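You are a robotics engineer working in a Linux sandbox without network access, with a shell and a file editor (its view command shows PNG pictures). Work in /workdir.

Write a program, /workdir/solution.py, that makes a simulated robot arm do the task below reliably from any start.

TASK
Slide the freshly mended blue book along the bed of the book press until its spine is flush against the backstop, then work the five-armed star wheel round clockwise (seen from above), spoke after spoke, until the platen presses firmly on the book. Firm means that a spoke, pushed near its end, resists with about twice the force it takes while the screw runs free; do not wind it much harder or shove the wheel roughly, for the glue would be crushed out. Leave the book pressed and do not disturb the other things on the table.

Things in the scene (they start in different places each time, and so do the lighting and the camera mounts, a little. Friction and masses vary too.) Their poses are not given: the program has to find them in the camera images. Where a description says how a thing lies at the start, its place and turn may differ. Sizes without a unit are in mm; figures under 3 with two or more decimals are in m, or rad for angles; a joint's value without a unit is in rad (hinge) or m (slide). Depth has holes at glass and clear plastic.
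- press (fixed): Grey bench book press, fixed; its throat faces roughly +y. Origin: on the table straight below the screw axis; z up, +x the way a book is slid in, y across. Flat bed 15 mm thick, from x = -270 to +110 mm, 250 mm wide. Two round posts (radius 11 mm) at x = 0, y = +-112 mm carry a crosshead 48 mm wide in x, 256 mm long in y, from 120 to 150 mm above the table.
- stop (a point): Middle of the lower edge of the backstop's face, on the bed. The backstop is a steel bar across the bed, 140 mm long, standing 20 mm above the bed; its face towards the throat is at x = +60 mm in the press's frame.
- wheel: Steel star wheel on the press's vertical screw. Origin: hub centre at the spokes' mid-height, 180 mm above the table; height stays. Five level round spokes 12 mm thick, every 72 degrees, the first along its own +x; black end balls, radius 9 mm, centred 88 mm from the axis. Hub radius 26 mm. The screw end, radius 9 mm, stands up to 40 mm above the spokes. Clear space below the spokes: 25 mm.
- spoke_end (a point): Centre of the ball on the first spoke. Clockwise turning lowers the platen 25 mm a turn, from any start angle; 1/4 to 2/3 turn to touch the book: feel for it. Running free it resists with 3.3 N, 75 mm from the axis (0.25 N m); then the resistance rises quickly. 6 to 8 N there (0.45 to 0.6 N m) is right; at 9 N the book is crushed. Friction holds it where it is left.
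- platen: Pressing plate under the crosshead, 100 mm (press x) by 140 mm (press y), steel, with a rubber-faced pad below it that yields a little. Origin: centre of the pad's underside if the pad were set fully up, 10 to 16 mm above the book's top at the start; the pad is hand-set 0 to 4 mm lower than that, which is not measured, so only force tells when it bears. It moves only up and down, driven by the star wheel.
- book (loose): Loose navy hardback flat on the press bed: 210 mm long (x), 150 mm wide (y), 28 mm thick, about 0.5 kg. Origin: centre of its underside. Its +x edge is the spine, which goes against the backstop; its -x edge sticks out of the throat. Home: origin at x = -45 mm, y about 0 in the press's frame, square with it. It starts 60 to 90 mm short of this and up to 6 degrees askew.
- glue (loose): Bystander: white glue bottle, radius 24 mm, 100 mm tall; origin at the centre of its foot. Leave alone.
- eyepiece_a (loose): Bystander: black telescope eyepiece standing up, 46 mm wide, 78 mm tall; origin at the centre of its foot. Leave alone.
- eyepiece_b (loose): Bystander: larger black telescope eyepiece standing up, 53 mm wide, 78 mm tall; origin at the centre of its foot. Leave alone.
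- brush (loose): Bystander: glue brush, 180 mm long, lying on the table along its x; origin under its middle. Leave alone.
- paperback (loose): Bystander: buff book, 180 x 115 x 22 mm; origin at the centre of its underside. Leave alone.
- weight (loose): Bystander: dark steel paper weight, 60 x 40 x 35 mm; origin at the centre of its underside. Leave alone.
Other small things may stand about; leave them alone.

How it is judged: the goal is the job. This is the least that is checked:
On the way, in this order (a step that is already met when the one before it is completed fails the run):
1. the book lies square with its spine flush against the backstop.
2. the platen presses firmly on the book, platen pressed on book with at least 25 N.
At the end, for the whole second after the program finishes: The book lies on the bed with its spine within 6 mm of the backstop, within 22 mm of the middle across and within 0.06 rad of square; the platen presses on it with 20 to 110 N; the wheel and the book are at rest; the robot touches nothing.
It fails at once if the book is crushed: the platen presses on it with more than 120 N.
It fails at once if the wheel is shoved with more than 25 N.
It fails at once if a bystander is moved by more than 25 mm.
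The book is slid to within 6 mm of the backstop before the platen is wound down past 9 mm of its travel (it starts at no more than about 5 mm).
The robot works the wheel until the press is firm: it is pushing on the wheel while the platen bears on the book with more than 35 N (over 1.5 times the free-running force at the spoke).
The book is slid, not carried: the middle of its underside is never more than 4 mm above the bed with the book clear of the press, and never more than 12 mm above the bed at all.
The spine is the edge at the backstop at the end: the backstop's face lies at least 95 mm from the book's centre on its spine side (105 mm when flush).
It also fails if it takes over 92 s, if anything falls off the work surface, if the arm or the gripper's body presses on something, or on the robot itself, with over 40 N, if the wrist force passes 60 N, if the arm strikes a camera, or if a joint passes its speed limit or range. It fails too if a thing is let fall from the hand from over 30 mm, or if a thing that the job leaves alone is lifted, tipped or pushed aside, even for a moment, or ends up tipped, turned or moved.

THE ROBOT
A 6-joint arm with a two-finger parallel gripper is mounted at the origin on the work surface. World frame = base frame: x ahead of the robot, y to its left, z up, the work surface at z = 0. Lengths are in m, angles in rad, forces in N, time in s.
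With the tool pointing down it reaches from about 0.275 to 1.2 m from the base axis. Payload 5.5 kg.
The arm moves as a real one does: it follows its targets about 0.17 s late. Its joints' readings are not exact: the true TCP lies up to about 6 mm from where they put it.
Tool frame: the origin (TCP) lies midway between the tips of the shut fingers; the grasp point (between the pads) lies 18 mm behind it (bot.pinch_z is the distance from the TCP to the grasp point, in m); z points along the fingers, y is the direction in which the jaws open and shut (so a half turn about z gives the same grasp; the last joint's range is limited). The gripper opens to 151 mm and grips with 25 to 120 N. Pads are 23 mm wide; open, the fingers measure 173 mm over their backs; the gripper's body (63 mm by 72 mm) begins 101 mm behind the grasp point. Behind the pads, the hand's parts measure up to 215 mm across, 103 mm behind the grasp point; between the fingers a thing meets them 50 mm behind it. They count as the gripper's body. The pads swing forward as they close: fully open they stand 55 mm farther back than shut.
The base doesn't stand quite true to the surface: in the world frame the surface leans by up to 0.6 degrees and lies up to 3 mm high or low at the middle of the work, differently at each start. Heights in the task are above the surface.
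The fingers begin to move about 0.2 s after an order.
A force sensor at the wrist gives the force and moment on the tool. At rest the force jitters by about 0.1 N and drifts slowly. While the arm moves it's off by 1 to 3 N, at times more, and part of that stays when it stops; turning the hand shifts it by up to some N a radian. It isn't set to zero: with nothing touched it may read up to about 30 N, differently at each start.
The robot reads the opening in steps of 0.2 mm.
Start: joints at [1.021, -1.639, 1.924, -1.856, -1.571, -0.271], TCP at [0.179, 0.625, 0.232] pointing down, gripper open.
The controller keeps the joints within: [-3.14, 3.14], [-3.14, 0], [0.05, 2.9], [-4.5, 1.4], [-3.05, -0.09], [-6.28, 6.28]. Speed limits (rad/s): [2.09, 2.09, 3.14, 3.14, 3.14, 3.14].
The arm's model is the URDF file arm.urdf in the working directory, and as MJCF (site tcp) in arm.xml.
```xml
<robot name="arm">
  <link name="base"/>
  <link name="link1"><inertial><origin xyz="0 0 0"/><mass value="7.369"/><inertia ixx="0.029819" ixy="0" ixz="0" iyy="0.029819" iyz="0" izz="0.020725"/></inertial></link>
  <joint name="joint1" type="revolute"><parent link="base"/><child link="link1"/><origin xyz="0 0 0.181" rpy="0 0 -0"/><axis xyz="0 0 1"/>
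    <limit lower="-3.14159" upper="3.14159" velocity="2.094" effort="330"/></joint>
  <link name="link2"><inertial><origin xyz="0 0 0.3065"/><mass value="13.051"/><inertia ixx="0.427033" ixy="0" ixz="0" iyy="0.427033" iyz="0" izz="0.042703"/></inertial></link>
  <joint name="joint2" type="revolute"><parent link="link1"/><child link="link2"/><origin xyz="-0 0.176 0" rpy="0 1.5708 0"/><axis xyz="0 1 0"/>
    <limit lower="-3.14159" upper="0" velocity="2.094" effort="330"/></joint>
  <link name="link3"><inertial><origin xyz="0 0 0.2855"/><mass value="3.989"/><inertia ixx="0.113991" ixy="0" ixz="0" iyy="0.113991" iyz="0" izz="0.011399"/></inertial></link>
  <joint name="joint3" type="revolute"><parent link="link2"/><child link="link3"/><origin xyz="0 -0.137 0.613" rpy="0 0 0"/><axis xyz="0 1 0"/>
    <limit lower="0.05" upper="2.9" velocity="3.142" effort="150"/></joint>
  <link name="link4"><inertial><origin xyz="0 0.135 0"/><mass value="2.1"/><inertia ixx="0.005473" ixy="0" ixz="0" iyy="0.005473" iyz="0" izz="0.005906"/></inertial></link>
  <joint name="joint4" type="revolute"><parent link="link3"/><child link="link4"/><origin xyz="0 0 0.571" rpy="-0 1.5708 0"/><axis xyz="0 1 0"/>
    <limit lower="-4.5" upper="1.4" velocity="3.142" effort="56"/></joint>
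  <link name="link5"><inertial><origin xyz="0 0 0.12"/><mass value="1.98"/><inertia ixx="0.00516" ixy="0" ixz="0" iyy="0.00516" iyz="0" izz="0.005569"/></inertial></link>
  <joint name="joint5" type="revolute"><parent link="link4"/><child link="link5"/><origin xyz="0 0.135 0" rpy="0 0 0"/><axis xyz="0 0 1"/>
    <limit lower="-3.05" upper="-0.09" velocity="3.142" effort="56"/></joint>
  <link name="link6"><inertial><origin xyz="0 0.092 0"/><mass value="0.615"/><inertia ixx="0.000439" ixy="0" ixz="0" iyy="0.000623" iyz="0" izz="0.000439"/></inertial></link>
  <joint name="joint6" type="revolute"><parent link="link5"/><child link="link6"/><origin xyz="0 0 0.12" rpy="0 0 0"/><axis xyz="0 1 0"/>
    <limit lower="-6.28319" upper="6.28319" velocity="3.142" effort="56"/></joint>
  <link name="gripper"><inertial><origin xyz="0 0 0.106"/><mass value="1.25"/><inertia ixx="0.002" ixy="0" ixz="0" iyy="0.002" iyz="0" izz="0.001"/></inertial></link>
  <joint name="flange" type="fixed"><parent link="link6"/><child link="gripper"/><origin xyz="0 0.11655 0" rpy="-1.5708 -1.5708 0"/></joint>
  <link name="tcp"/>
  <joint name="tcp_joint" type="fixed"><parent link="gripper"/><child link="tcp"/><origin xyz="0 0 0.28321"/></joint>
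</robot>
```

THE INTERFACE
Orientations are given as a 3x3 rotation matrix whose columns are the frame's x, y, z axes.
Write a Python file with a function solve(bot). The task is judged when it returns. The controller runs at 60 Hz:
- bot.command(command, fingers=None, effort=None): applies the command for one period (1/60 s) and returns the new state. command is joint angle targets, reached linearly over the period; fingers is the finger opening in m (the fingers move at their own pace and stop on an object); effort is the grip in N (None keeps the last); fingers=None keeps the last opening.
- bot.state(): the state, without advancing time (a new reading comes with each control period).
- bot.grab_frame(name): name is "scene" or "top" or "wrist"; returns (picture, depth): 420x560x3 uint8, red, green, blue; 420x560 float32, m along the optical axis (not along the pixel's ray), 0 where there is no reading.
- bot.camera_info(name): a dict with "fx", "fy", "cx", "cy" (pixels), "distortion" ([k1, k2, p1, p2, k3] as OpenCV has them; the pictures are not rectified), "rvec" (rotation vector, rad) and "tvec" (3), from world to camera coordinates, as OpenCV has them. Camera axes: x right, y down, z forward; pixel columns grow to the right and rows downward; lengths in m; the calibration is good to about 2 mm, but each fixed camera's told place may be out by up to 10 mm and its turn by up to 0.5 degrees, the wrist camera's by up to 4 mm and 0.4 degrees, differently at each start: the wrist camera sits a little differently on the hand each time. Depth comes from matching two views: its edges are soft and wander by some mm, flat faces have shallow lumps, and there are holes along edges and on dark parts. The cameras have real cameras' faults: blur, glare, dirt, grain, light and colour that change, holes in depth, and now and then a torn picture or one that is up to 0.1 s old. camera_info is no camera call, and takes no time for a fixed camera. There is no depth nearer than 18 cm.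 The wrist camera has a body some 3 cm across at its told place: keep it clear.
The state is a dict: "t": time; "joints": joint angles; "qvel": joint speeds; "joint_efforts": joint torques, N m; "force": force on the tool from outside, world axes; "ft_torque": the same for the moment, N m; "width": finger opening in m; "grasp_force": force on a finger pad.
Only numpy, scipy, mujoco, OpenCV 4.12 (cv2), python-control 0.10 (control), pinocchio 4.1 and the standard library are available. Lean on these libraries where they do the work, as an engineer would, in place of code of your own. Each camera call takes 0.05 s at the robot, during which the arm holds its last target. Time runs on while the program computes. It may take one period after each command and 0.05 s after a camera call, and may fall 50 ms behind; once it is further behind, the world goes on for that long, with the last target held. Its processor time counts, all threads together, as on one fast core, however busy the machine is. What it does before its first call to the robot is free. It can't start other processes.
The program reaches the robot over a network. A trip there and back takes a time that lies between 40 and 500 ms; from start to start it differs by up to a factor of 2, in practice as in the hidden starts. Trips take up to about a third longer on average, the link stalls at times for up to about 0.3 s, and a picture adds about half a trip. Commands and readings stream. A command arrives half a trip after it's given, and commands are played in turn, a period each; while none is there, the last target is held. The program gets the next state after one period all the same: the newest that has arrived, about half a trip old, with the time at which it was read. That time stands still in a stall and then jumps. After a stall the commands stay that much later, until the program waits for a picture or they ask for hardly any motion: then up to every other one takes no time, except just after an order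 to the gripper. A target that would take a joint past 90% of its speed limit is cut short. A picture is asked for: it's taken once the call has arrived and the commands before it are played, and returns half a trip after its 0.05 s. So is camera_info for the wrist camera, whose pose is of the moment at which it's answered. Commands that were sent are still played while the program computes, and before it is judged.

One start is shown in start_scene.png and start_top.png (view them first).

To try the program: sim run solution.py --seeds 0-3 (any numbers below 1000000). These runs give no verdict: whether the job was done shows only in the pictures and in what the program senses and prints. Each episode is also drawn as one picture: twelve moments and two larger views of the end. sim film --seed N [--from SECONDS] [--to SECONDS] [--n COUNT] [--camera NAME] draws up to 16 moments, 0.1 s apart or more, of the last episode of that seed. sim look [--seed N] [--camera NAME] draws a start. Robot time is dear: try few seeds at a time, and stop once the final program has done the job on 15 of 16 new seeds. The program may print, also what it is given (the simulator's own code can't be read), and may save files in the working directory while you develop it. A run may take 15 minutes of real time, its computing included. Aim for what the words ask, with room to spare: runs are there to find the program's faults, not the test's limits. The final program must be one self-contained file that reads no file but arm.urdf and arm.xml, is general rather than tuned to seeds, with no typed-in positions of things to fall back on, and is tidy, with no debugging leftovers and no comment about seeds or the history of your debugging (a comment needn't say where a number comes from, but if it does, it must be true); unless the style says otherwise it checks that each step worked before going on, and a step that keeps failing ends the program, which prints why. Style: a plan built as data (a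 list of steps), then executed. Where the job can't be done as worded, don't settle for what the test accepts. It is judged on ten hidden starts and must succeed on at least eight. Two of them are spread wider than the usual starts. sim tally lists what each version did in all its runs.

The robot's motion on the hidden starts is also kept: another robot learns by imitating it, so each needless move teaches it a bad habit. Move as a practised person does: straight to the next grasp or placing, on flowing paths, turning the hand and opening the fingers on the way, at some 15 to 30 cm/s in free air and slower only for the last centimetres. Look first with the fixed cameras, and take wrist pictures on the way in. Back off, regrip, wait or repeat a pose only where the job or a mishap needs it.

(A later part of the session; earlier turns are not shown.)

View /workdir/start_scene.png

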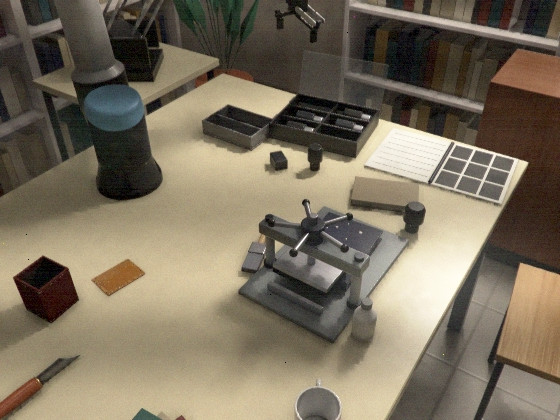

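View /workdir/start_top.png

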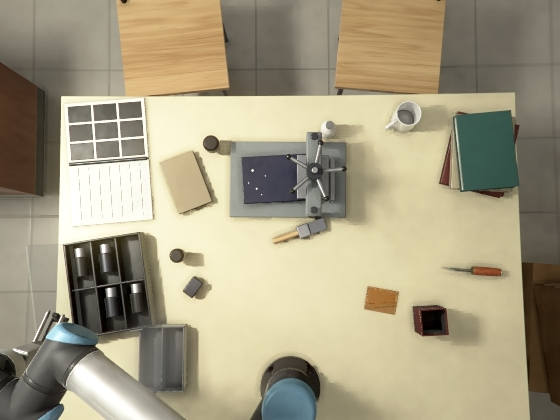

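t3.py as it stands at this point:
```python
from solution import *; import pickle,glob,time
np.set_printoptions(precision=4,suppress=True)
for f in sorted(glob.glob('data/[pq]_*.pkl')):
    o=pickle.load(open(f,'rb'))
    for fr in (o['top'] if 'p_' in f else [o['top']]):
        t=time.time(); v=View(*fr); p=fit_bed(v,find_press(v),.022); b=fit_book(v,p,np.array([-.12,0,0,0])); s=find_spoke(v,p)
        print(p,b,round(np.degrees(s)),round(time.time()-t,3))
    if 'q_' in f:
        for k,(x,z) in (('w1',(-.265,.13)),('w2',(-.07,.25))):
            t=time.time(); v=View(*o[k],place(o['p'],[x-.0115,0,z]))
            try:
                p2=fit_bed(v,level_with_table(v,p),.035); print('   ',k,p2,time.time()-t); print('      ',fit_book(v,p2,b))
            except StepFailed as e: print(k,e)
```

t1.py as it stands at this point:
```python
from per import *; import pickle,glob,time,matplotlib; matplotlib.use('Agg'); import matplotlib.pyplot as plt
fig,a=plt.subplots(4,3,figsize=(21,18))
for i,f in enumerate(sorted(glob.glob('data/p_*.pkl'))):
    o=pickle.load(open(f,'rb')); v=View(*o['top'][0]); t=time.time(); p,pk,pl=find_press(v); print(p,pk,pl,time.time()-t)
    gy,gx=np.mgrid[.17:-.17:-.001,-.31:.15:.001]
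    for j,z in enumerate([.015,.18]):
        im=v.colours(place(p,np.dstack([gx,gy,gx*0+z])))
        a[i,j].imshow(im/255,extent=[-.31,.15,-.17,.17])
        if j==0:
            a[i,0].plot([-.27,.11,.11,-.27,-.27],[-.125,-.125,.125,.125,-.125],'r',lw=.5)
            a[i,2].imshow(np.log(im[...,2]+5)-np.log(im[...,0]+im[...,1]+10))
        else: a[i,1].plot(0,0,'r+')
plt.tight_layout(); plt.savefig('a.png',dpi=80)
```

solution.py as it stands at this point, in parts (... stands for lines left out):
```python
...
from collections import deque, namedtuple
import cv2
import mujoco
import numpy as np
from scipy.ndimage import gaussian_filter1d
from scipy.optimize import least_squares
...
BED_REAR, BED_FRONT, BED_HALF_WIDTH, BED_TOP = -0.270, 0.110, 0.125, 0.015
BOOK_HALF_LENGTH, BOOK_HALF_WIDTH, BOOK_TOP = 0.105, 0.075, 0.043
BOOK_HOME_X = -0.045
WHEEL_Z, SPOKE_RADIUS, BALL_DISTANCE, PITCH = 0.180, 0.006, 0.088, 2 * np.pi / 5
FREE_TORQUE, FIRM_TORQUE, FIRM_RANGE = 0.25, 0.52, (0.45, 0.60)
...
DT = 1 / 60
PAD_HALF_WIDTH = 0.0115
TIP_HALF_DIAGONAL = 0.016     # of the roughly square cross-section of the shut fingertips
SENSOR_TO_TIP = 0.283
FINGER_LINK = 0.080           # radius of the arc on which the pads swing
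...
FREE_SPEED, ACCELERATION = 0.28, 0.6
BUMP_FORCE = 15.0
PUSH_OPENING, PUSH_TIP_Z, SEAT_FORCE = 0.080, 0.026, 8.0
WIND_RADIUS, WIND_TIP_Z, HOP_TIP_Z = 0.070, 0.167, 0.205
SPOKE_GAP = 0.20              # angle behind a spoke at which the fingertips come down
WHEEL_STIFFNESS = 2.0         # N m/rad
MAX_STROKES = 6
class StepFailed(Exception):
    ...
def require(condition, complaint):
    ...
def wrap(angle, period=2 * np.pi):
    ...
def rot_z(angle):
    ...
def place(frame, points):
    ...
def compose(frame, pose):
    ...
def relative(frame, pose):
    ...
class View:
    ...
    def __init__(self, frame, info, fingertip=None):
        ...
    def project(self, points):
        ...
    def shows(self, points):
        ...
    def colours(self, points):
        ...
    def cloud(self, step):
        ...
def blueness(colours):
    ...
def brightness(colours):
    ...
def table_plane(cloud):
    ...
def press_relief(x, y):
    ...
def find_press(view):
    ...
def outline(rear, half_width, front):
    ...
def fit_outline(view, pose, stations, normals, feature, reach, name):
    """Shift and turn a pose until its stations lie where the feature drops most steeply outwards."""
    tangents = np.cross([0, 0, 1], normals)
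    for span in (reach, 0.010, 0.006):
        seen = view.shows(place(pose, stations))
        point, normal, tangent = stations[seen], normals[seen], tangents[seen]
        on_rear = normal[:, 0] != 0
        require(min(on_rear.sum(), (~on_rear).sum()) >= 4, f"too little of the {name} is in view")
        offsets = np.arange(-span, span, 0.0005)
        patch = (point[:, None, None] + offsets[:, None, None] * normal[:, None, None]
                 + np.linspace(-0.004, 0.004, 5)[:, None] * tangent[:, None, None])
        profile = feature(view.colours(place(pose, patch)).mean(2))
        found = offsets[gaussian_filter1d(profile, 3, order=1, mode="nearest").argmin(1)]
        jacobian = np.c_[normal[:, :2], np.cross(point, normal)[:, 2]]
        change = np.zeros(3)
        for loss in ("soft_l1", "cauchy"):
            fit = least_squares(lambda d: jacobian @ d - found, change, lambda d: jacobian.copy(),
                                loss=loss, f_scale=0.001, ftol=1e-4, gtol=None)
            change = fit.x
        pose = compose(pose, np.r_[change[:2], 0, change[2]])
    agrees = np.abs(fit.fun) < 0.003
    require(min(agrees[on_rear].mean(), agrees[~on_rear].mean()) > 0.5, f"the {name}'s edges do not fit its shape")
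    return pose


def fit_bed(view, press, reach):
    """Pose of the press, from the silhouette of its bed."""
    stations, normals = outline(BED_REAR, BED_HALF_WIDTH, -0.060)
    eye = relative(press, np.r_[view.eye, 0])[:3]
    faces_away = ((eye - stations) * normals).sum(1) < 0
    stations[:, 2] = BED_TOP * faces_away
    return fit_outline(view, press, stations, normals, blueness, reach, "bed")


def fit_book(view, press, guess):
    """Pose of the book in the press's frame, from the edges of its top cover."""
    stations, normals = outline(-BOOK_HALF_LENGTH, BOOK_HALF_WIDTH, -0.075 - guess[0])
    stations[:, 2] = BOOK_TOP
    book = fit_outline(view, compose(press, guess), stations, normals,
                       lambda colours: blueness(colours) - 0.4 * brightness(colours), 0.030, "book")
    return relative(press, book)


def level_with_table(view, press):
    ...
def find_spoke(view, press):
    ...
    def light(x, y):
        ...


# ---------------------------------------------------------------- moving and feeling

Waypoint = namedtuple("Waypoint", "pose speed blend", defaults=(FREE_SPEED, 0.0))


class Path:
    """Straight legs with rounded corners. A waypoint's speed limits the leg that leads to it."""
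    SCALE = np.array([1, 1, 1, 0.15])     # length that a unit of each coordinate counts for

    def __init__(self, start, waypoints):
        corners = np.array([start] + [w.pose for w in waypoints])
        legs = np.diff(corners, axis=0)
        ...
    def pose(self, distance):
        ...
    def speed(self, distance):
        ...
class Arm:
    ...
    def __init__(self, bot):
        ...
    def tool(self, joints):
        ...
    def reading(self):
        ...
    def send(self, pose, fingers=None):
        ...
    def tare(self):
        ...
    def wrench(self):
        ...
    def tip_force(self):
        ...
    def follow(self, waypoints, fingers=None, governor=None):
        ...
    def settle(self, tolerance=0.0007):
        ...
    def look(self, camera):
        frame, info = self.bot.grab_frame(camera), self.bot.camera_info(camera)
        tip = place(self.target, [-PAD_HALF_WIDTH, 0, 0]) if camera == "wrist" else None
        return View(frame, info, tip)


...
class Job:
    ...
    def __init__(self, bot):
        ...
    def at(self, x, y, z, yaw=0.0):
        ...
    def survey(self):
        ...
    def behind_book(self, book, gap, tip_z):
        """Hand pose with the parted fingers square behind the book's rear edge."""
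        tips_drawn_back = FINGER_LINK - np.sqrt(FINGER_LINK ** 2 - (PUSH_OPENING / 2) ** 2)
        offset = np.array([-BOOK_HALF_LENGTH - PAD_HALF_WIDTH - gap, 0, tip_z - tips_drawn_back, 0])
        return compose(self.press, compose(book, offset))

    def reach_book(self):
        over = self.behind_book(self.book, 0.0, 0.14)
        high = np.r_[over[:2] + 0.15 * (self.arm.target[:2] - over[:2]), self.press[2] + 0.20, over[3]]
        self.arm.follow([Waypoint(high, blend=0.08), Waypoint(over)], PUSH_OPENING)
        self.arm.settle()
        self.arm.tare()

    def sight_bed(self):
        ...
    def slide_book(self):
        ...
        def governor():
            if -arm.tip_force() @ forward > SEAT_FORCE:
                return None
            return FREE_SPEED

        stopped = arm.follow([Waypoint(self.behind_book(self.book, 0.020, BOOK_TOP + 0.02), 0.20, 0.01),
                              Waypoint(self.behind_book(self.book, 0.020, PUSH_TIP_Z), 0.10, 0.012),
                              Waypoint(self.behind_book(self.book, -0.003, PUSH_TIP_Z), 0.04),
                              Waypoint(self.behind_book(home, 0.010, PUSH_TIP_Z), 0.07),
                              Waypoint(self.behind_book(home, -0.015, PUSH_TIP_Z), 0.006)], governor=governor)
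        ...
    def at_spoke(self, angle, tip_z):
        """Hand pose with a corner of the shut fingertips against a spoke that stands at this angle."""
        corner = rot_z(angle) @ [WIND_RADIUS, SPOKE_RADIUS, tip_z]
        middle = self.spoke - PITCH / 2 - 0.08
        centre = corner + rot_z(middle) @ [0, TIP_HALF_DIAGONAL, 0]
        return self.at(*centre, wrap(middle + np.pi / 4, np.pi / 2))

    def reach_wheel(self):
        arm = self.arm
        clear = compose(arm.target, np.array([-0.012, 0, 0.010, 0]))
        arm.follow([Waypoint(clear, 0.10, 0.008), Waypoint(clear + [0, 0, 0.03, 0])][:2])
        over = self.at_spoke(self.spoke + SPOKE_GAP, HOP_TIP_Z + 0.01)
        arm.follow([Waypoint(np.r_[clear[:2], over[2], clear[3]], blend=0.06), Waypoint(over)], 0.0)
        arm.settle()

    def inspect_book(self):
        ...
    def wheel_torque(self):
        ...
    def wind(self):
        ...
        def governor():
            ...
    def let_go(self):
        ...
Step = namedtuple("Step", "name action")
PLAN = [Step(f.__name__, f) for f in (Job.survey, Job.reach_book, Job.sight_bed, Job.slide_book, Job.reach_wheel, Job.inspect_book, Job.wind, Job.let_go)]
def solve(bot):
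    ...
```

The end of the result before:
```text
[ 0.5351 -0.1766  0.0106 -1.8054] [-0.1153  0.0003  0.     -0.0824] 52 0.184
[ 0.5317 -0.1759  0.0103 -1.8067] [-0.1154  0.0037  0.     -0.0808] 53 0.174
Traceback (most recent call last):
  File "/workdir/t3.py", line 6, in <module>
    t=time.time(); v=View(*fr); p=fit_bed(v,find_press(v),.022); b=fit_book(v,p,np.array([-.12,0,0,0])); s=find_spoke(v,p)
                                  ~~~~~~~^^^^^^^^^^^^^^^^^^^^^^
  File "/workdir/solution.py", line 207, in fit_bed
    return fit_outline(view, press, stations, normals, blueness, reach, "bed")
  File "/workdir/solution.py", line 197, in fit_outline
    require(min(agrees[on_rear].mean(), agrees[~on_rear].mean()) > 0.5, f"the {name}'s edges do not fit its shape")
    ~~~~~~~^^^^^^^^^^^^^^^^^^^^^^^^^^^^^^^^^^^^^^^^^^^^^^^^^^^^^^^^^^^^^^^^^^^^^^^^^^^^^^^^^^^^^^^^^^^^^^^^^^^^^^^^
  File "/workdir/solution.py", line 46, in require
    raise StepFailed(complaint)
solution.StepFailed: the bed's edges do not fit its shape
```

```bash
cd /workdir; cat > t4.py <<'E'
import solution as S; from solution import *; import pickle,glob,time,matplotlib; matplotlib.use('Agg'); import matplotlib.pyplot as plt
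fig,a=plt.subplots(4,3,figsize=(21,16))
for i,f in enumerate(sorted(glob.glob('data/p_*.pkl'))):
    o=pickle.load(open(f,'rb')); v=View(*o['top'][0]); p=find_press(v)
    st,n=outline(BED_REAR,BED_HALF_WIDTH,-.06); st[:,2]=.015; off=np.arange(-.025,.025,.0005)
    c=v.colours(place(p,st[:,None]+off[:,None]*n[:,None]))
    for k in (2,10,17,20,21,36,37):
        a[i,0].plot(off,blueness(c)[k]); a[i,1].plot(off,brightness(c)[k])
    a[i,2].imshow(blueness(v.image+4)[120:290,230:430])
plt.tight_layout(); plt.savefig('a.png',dpi=80)
E
python3 t4.py
```

View /workdir/a.png

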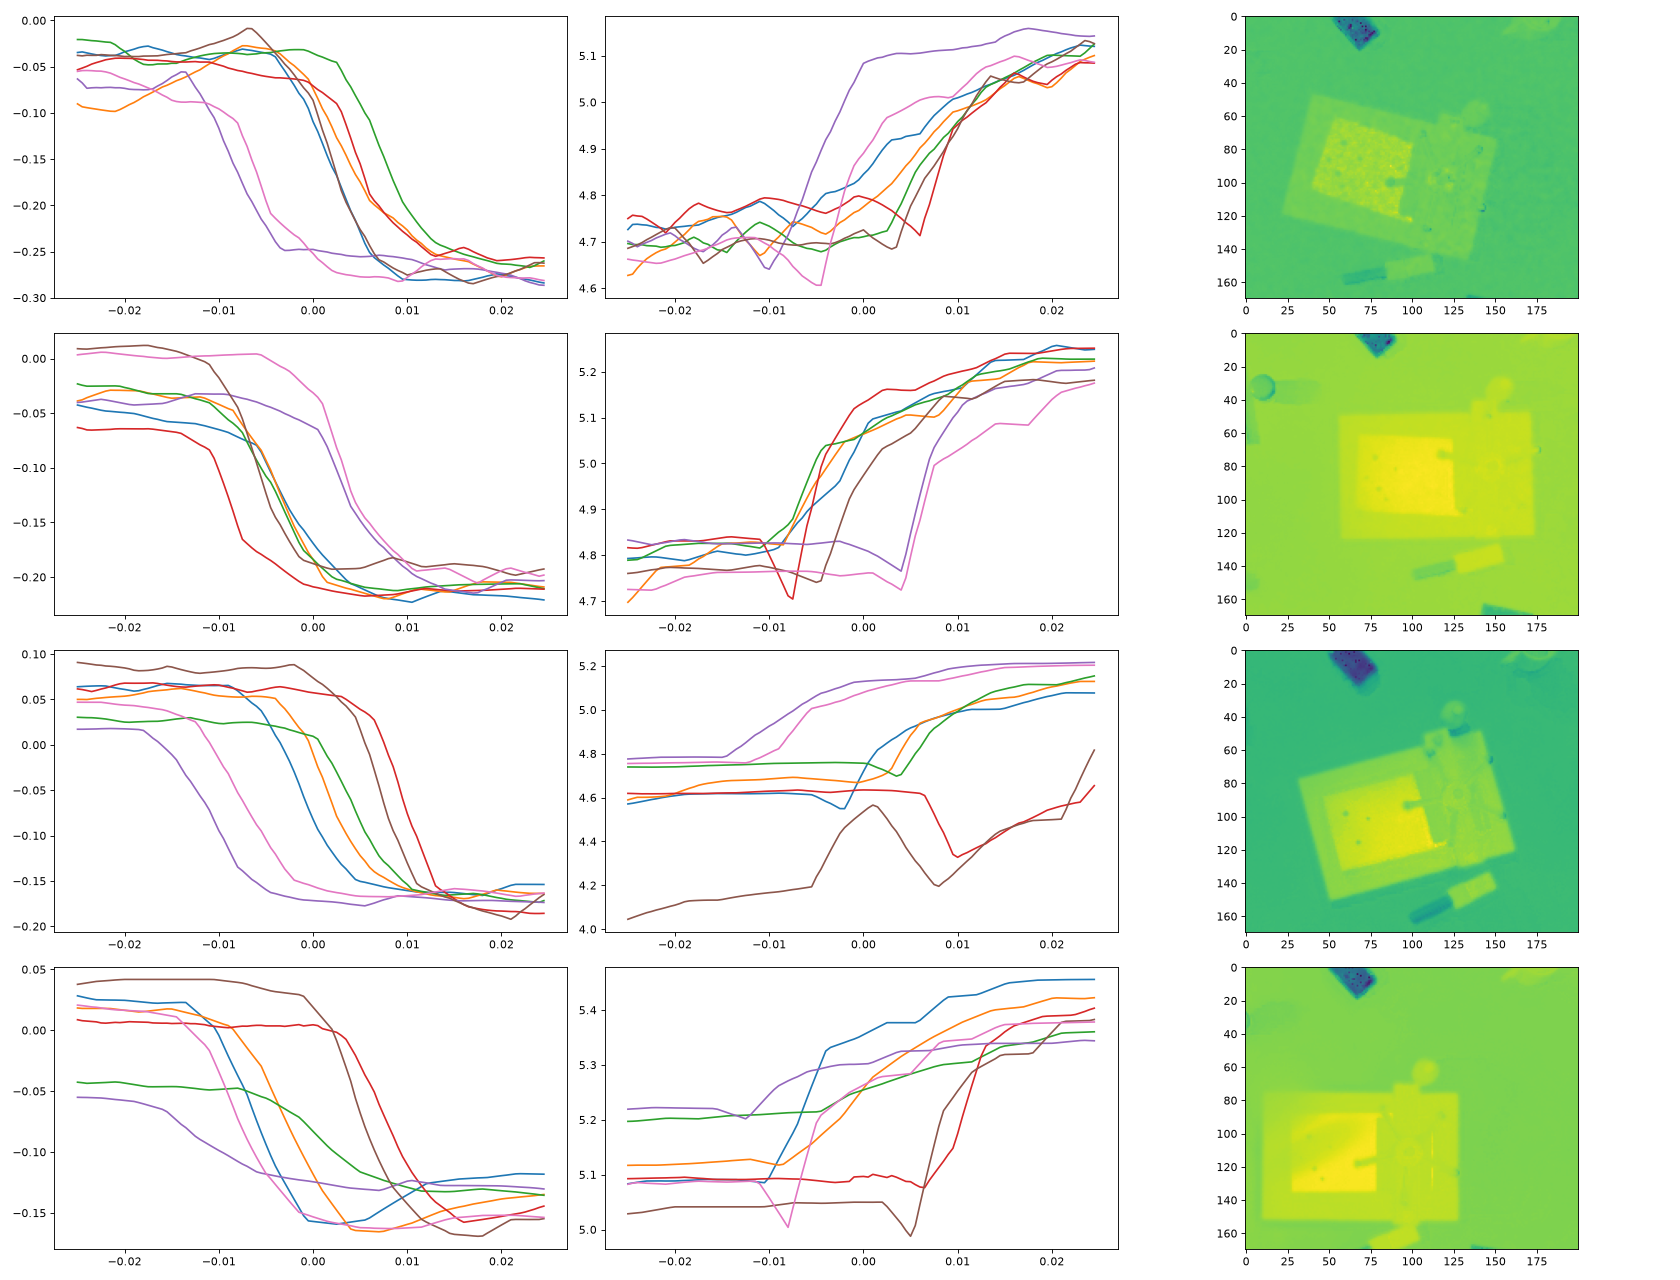

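```bash
cd /workdir; python3 - <<'E'
s=open('solution.py').read()
s=s.replace('''    """Shift and turn a pose until its stations lie where the feature drops most steeply outwards."""
''','''    """Shift and turn a pose until its stations lie where the feature drops most steeply outwards.

    A fourth unknown takes up blur, which moves all the edges in or out alike.
    """
''')
s=s.replace("gaussian_filter1d(profile, 3,","gaussian_filter1d(profile, 4,")
s=s.replace("np.cross(point, normal)[:, 2]]\n        change = np.zeros(3)","np.cross(point, normal)[:, 2], np.ones(len(point))]\n        change = np.zeros(4)")
s=s.replace("(reach, 0.010, 0.006)","(reach, 0.010)")
s=s.replace('''    return fit_outline(view, press, stations, normals, blueness, reach, "bed")''','''
    def bed_against_table(colours):
        blue = blueness(colours)
        return np.minimum(blue, np.percentile(blue, 20) + 0.22)     # capped to hide the book's edges

    return fit_outline(view, press, stations, normals, bed_against_table, reach, "bed")''')
open('solution.py','w').write(s)
E
sed 's/^    agrees = .*/&; print("        ",name,change[3].round(4),agrees[on_rear].mean(),agrees[~on_rear].mean(),on_rear.sum(),(~on_rear).sum())/; s/^    rival = .*/&; print("         spoke",score.max(),rival)/' solution.py > dbg.py; sed -i 's/from solution/from dbg/' t3.py; python3 t3.py
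```

```text
         bed -0.0021 1.0 1.0 20 32
         book 0.0003 1.0 0.96875 20 32
         spoke 0.9479412 0.23169543
[ 0.5338 -0.1742  0.0106 -1.8043] [-0.1131  0.0023  0.     -0.0837] 52 0.17
         bed -0.0023 1.0 1.0 20 32
         book 0.0005 1.0 0.9375 20 32
         spoke 0.97720224 0.22421877
[ 0.5335 -0.1741  0.0103 -1.8065] [-0.1128  0.0024  0.     -0.0814] 53 0.167
         bed -0.0023 1.0 1.0 20 32
         book 0.0005 1.0 1.0 20 32
         spoke 0.68930745 0.16943681
[ 0.5671 -0.2446  0.0014 -1.5305] [-0.1272 -0.0016  0.     -0.0645] 20 0.162
         bed -0.0022 1.0 1.0 20 32
         book 0.0005 1.0 1.0 20 32
         spoke 0.64023226 0.16954301
[ 0.5673 -0.245   0.001  -1.5295] [-0.1275 -0.0016  0.     -0.0648] 20 0.14
         bed -0.0005 1.0 1.0 20 32
         book 0.0004 1.0 1.0 20 32
         spoke 0.746225 0.16458634
[ 0.5458 -0.187  -0.006  -1.3273] [-0.1264 -0.0032  0.     -0.0174] 33 0.128
         bed -0.0004 1.0 1.0 20 32
         book 0.0004 1.0 1.0 20 32
         spoke 0.72223085 0.15853356
[ 0.5455 -0.1871 -0.0057 -1.3287] [-0.1265 -0.0031  0.     -0.0155] 33 0.146
         bed -0.002 1.0 1.0 20 32
         book 0.0001 1.0 1.0 20 32
         spoke 0.87906146 0.09487611
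[ 0.4905 -0.1168  0.0085 -1.5889] [-0.1052  0.0058  0.      0.0174] 49 0.171
         bed -0.0019 1.0 1.0 20 32
         book -0.0 1.0 1.0 20 32
         spoke 0.94867796 0.09891944
[ 0.4906 -0.1168  0.0081 -1.5886] [-0.1053  0.0058  0.      0.0167] 49 0.135
         bed -0.0016 1.0 1.0 20 32
         book 0.0022 1.0 1.0 20 32
         spoke 0.62970465 0.054917566
[ 0.6564 -0.1599 -0.0062 -1.7013] [-0.1298 -0.003   0.     -0.0925] 69 0.176
w1 too little of the bed is in view
         bed -0.0019 1.0 1.0 20 32
    w2 [ 0.6638 -0.1562  0.0016 -1.6947] 0.025104761123657227
         book 0.0026 1.0 0.90625 20 32
       [-0.1299 -0.0044  0.     -0.0947]
         bed -0.0029 1.0 1.0 20 32
         book 0.0006 1.0 1.0 20 32
         spoke 0.6166224 0.10081779
[ 0.6338 -0.1478 -0.006  -1.5867] [-0.1089 -0.0012  0.      0.0364] 17 0.148
w1 too little of the bed is in view
         bed -0.0023 1.0 1.0 20 32
    w2 [ 0.6421 -0.1551  0.0046 -1.5767] 0.018434524536132812
         book -0.0005 1.0 1.0 20 32
       [-0.1124 -0.0002  0.      0.0389]
```

```bash
cd /workdir; python3 - <<'E'
s=open('solution.py').read()
s=s.replace('''        over = self.behind_book(self.book, 0.0, 0.14)
        high = np.r_[over[:2] + 0.15 * (self.arm.target[:2] - over[:2]), self.press[2] + 0.20, over[3]]
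        self.arm.follow([Waypoint(high, blend=0.08), Waypoint(over)], PUSH_OPENING)
''','''        self.arm.follow([Waypoint(self.behind_book(self.book, 0.015, 0.17))])
''')
s=s.replace("0.006)], governor=governor)","0.006)], PUSH_OPENING, governor)")
s=s.replace('''        tips_drawn_back = FINGER_LINK - np.sqrt(FINGER_LINK ** 2 - (PUSH_OPENING / 2) ** 2)
''','').replace("tip_z - tips_drawn_back","tip_z - tip_setback(PUSH_OPENING)")
s=s.replace('''class Path:''','''def tip_setback(opening):
    """How far behind the TCP the fingertips stand at this opening."""
    return FINGER_LINK - np.sqrt(FINGER_LINK ** 2 - (opening / 2) ** 2)


class Path:''')
s=s.replace("[-PAD_HALF_WIDTH, 0, 0]",'[-PAD_HALF_WIDTH, 0, tip_setback(self.state["width"])]')
s=s.replace("0.4 * brightness","0.25 * brightness")
s=s.replace("def reach_wheel(self):\n        arm = self.arm\n","def reach_wheel(self):\n        arm = self.arm\n        for _ in range(40): arm.send(arm.target)\n")
open('solution.py','w').write(s)
E
cat solution.py tail.py > dev.py; sim run dev.py --seeds 0
cat > pl.py <<'E'
from solution import *; import sys,pickle,glob,matplotlib; matplotlib.use('Agg'); import matplotlib.pyplot as plt
fs=sorted(glob.glob('data/r_*.pkl'))[-int(sys.argv[1]):]
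m=mujoco.MjModel.from_xml_path('arm.xml'); D=mujoco.MjData(m)
def fk(q): D.qpos[:]=q; mujoco.mj_kinematics(m,D); return D.site_xpos[0].copy()
fig,a=plt.subplots(5,len(fs),figsize=(20,17),squeeze=False)
for i,f in enumerate(fs):
    o=pickle.load(open(f,'rb')); L=o['log']; P=L[-1][2]; R=rot_z(P[3])
    t=np.array([l[1]['t'] for l in L]); c=(np.array([l[0][:3] for l in L])-P[:3])@R; p=(np.array([fk(l[1]['joints']) for l in L])-P[:3])@R
    W=np.array([np.r_[l[1]['force'],l[1]['ft_torque']]-l[3] for l in L]); F=W[:,:3]@R; M=W[:,3:]@R; G=np.c_[-M[:,1],M[:,0]]/.27
    a[0,i].plot(t,c,'--'); a[0,i].plot(t,p); a[0,i].set_ylim(-.3,.3)
    a[1,i].plot(t,F); a[1,i].plot(t,G,'k',lw=.6)
    tau=p[:,0]*G[:,1]-p[:,1]*G[:,0]+M[:,2]; w=np.hypot(p[:,0],p[:,1])<.1
    a[2,i].plot(t[w],tau[w]); a[2,i].plot(t[w],M[w,2])
    k=w&(p[:,2]<.172); a[3,i].plot(np.unwrap(np.arctan2(p[k,1],p[k,0])),tau[k],'.',ms=2)
    a[4,i].plot(t[1:],np.linalg.norm(np.diff(c,axis=0),axis=1)*60)
    for x in a[:,i]: x.grid()
plt.tight_layout(); plt.savefig('a.png',dpi=90)
E
python3 pl.py 1
```

View /workdir/a.png

```text
seed 0: ran (30.16 s, 0.08 s of it while the program computed)
  peaks (forces smoothed over 0.04 s; joint_speed as a share of its limit): {'wrist_N': 19.38, 'joint_speed': 0.37}
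  printed:
    short 0.0009825779812519316
    book [-0.04286126  0.00078301  0.          0.00622541] [-0.00044442  0.00017731 -0.00047943  0.00035105]
    torque 0.6020210369650697 2
    data/r_1799215407863.pkl
seed 0 drawn, picture: /workdir/pics/film_7_0.png
1 run
```

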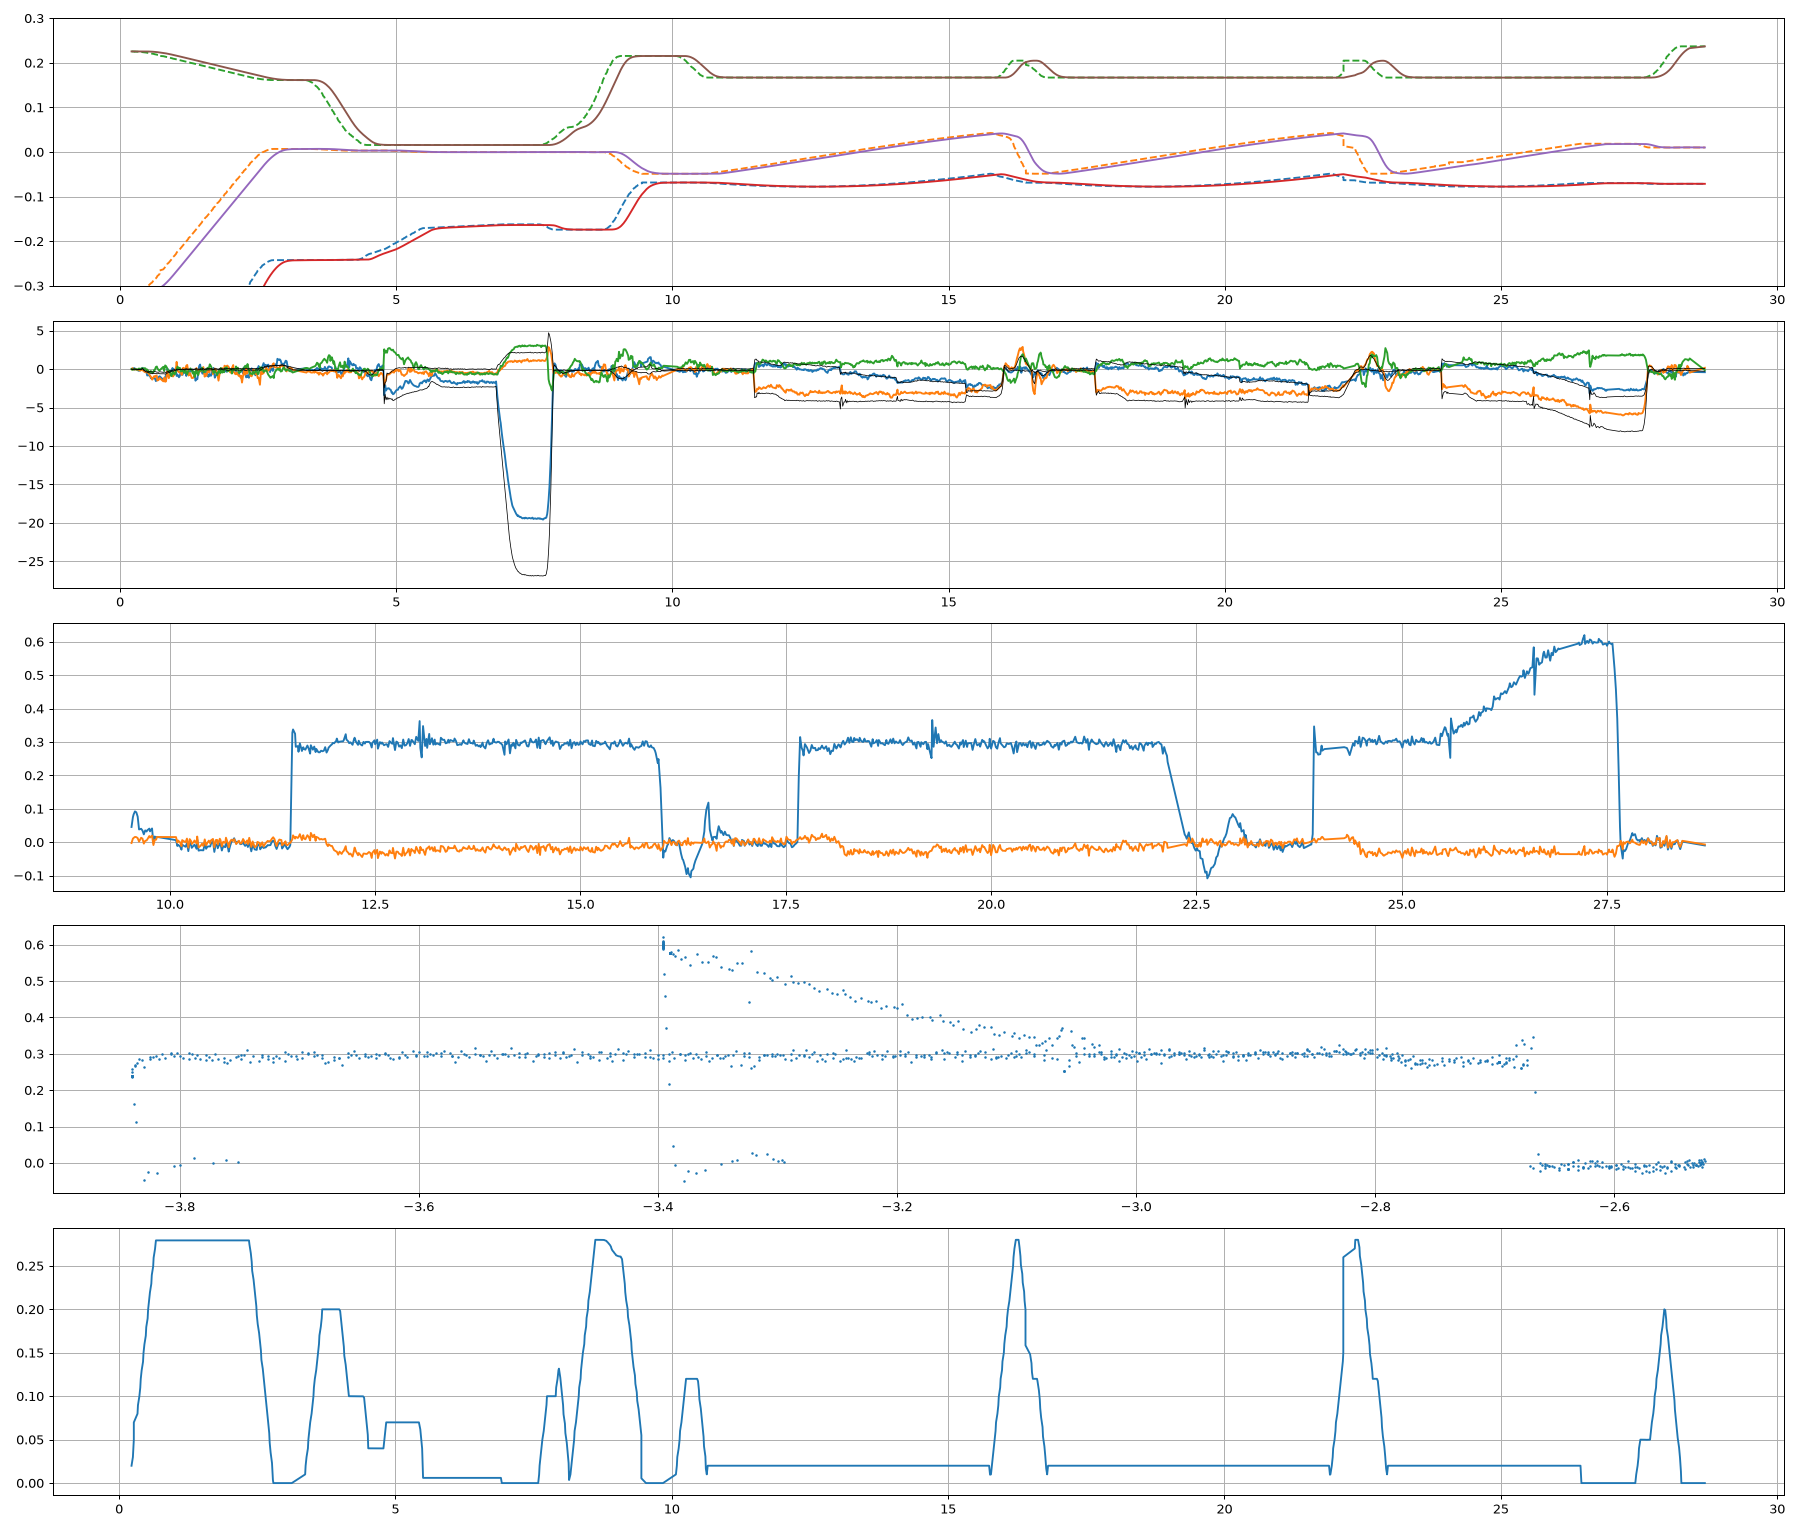

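```bash
cd /workdir; cat > an.py <<'E'
from solution import *; import sys,pickle,glob
np.set_printoptions(precision=4,suppress=True)
m=mujoco.MjModel.from_xml_path('arm.xml'); D=mujoco.MjData(m)
def fk(q): D.qpos[:]=q; mujoco.mj_kinematics(m,D); return D.site_xpos[0].copy()
o=pickle.load(open(sorted(glob.glob('data/r_*.pkl'))[0],'rb')); L=o['log']; P=L[-1][2]; R=rot_z(P[3])
t=np.array([l[1]['t'] for l in L]); c=(np.array([l[0][:3] for l in L])-P[:3])@R; p=(np.array([fk(l[1]['joints']) for l in L])-P[:3])@R
W=np.array([np.r_[l[1]['force'],l[1]['ft_torque']]-l[3] for l in L]); F=W[:,:3]@R; M=W[:,3:]@R
for a,b in [(6,6.7),(7.3,7.6),(10.9,11.4),(11.6,11.8),(12.2,13),(13.3,14),(14.2,15),(15.3,15.8),(18.3,19),(19.5,21),(27.2,27.5),(28.5,29)]:
    k=(t>a)&(t<b); f=F[k].mean(0); mm=M[k].mean(0); pp=p[k].mean(0)
    print(a,f,mm,'lever',round((f[1]*mm[0]-f[0]*mm[1])/(f[0]**2+f[1]**2),3),'tauF',round(pp[0]*f[1]-pp[1]*f[0]+mm[2],3),pp, c[k].mean(0)-pp)
k=(t>6.6)&(t<7.9)
print(np.c_[t,c[:,0],p[:,0],F[:,0]][k][::3])
print(o['spoke'])
E
python3 an.py
```

View /workdir/pics/film_7_0.png

```text
6 [-1.7204 -0.4581 -0.5726] [-0.0009  0.635  -0.0068] lever 0.345 tauF 0.069 [-0.1669 -0.0002  0.0157] [0.0015 0.0001 0.0001]
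7.3 [-19.4084   1.1119   3.031 ] [ 0.5757  7.2469 -0.3252] lever 0.374 tauF -0.509 [-0.1636 -0.0001  0.0157] [ 0.0015 -0.      0.0001]
10.9 [-0.2418 -0.2896 -0.2236] [ 0.0064  0.0502 -0.0011] lever 0.072 tauF 0.009 [-0.0713 -0.0433  0.1671] [-0.0017  0.0042 -0.0001]
11.6 [ 0.5435 -2.357   1.0389] [-0.8544 -0.2212  0.0146] lever 0.365 tauF 0.209 [-0.075  -0.0333  0.167 ] [-0.0012  0.0046  0.    ]
12.2 [-0.0636 -3.0803  0.7689] [-1.1177 -0.128  -0.0322] lever 0.362 tauF 0.205 [-0.0775 -0.0155  0.1669] [0.     0.0048 0.0001]
13.3 [-0.9068 -3.2766  1.0318] [-1.1252  0.2382 -0.0191] lever 0.338 tauF 0.231 [-0.0748  0.0052  0.1669] [0.0015 0.0046 0.0001]
14.2 [-1.3513 -3.1133  0.6739] [-1.1279  0.4324 -0.0194] lever 0.356 tauF 0.22 [-0.0672  0.0223  0.1668] [0.0026 0.0041 0.0002]
15.3 [-2.1741 -2.4948  0.1671] [-0.9598  0.7675 -0.0099] lever 0.371 tauF 0.208 [-0.0552  0.0371  0.1668] [0.0036 0.0032 0.0002]
18.3 [ 0.2657 -3.0414  0.7383] [-1.1113 -0.1739 -0.0302] lever 0.368 tauF 0.21 [-0.0774 -0.0188  0.1669] [-0.0002  0.0059  0.0001]
19.5 [-1.1447 -3.0014  0.8501] [-1.1141  0.3339 -0.0213] lever 0.361 tauF 0.208 [-0.0718  0.0124  0.1668] [0.0025 0.0054 0.0002]
27.2 [-2.7156 -5.8509  1.8392] [-2.1879  0.9569 -0.029 ] lever 0.37 tauF 0.428 [-0.0698  0.0181  0.1667] [0.0002 0.0004 0.0003]
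28.5 [-0.4057  0.165  -0.1397] [ 0.0221  0.076  -0.0068] lever 0.18 tauF -0.014 [-0.0712  0.0102  0.2369] [-0.     -0.      0.0001]
[[  6.6083  -0.1638  -0.1654  -1.7776]
 [  6.6667  -0.1635  -0.165   -1.6451]
 [  6.7167  -0.1632  -0.1647  -1.6795]
 [  6.7667  -0.1629  -0.1644  -1.6857]
 [  6.8083  -0.1626  -0.1642  -1.6061]
 [  6.8667  -0.1623  -0.164   -5.7754]
 [  6.9083  -0.162   -0.1639  -8.1359]
 [  6.9667  -0.162   -0.1638 -11.1833]
 [  7.0083  -0.162   -0.1637 -13.4711]
 [  7.0667  -0.162   -0.1636 -16.4348]
 [  7.1083  -0.162   -0.1636 -17.8578]
 [  7.1667  -0.162   -0.1636 -18.746 ]
 [  7.2083  -0.162   -0.1636 -19.0248]
 [  7.2667  -0.162   -0.1636 -19.3192]
 [  7.3167  -0.162   -0.1636 -19.3439]
 [  7.3583  -0.162   -0.1636 -19.3704]
 [  7.4083  -0.162   -0.1636 -19.357 ]
 [  7.4667  -0.162   -0.1636 -19.3193]
 [  7.5167  -0.162   -0.1636 -19.4092]
 [  7.5667  -0.162   -0.1636 -19.3857]
 [  7.6083  -0.1624  -0.1636 -19.4765]
 [  7.6583  -0.164   -0.1636 -19.5743]
 [  7.7167  -0.1666  -0.1636 -19.3309]
 [  7.7583  -0.1702  -0.1637 -17.0866]
 [  7.8083  -0.1728  -0.1639  -9.2192]
 [  7.8667  -0.174   -0.1647   0.7481]]
3.368485456349056
```

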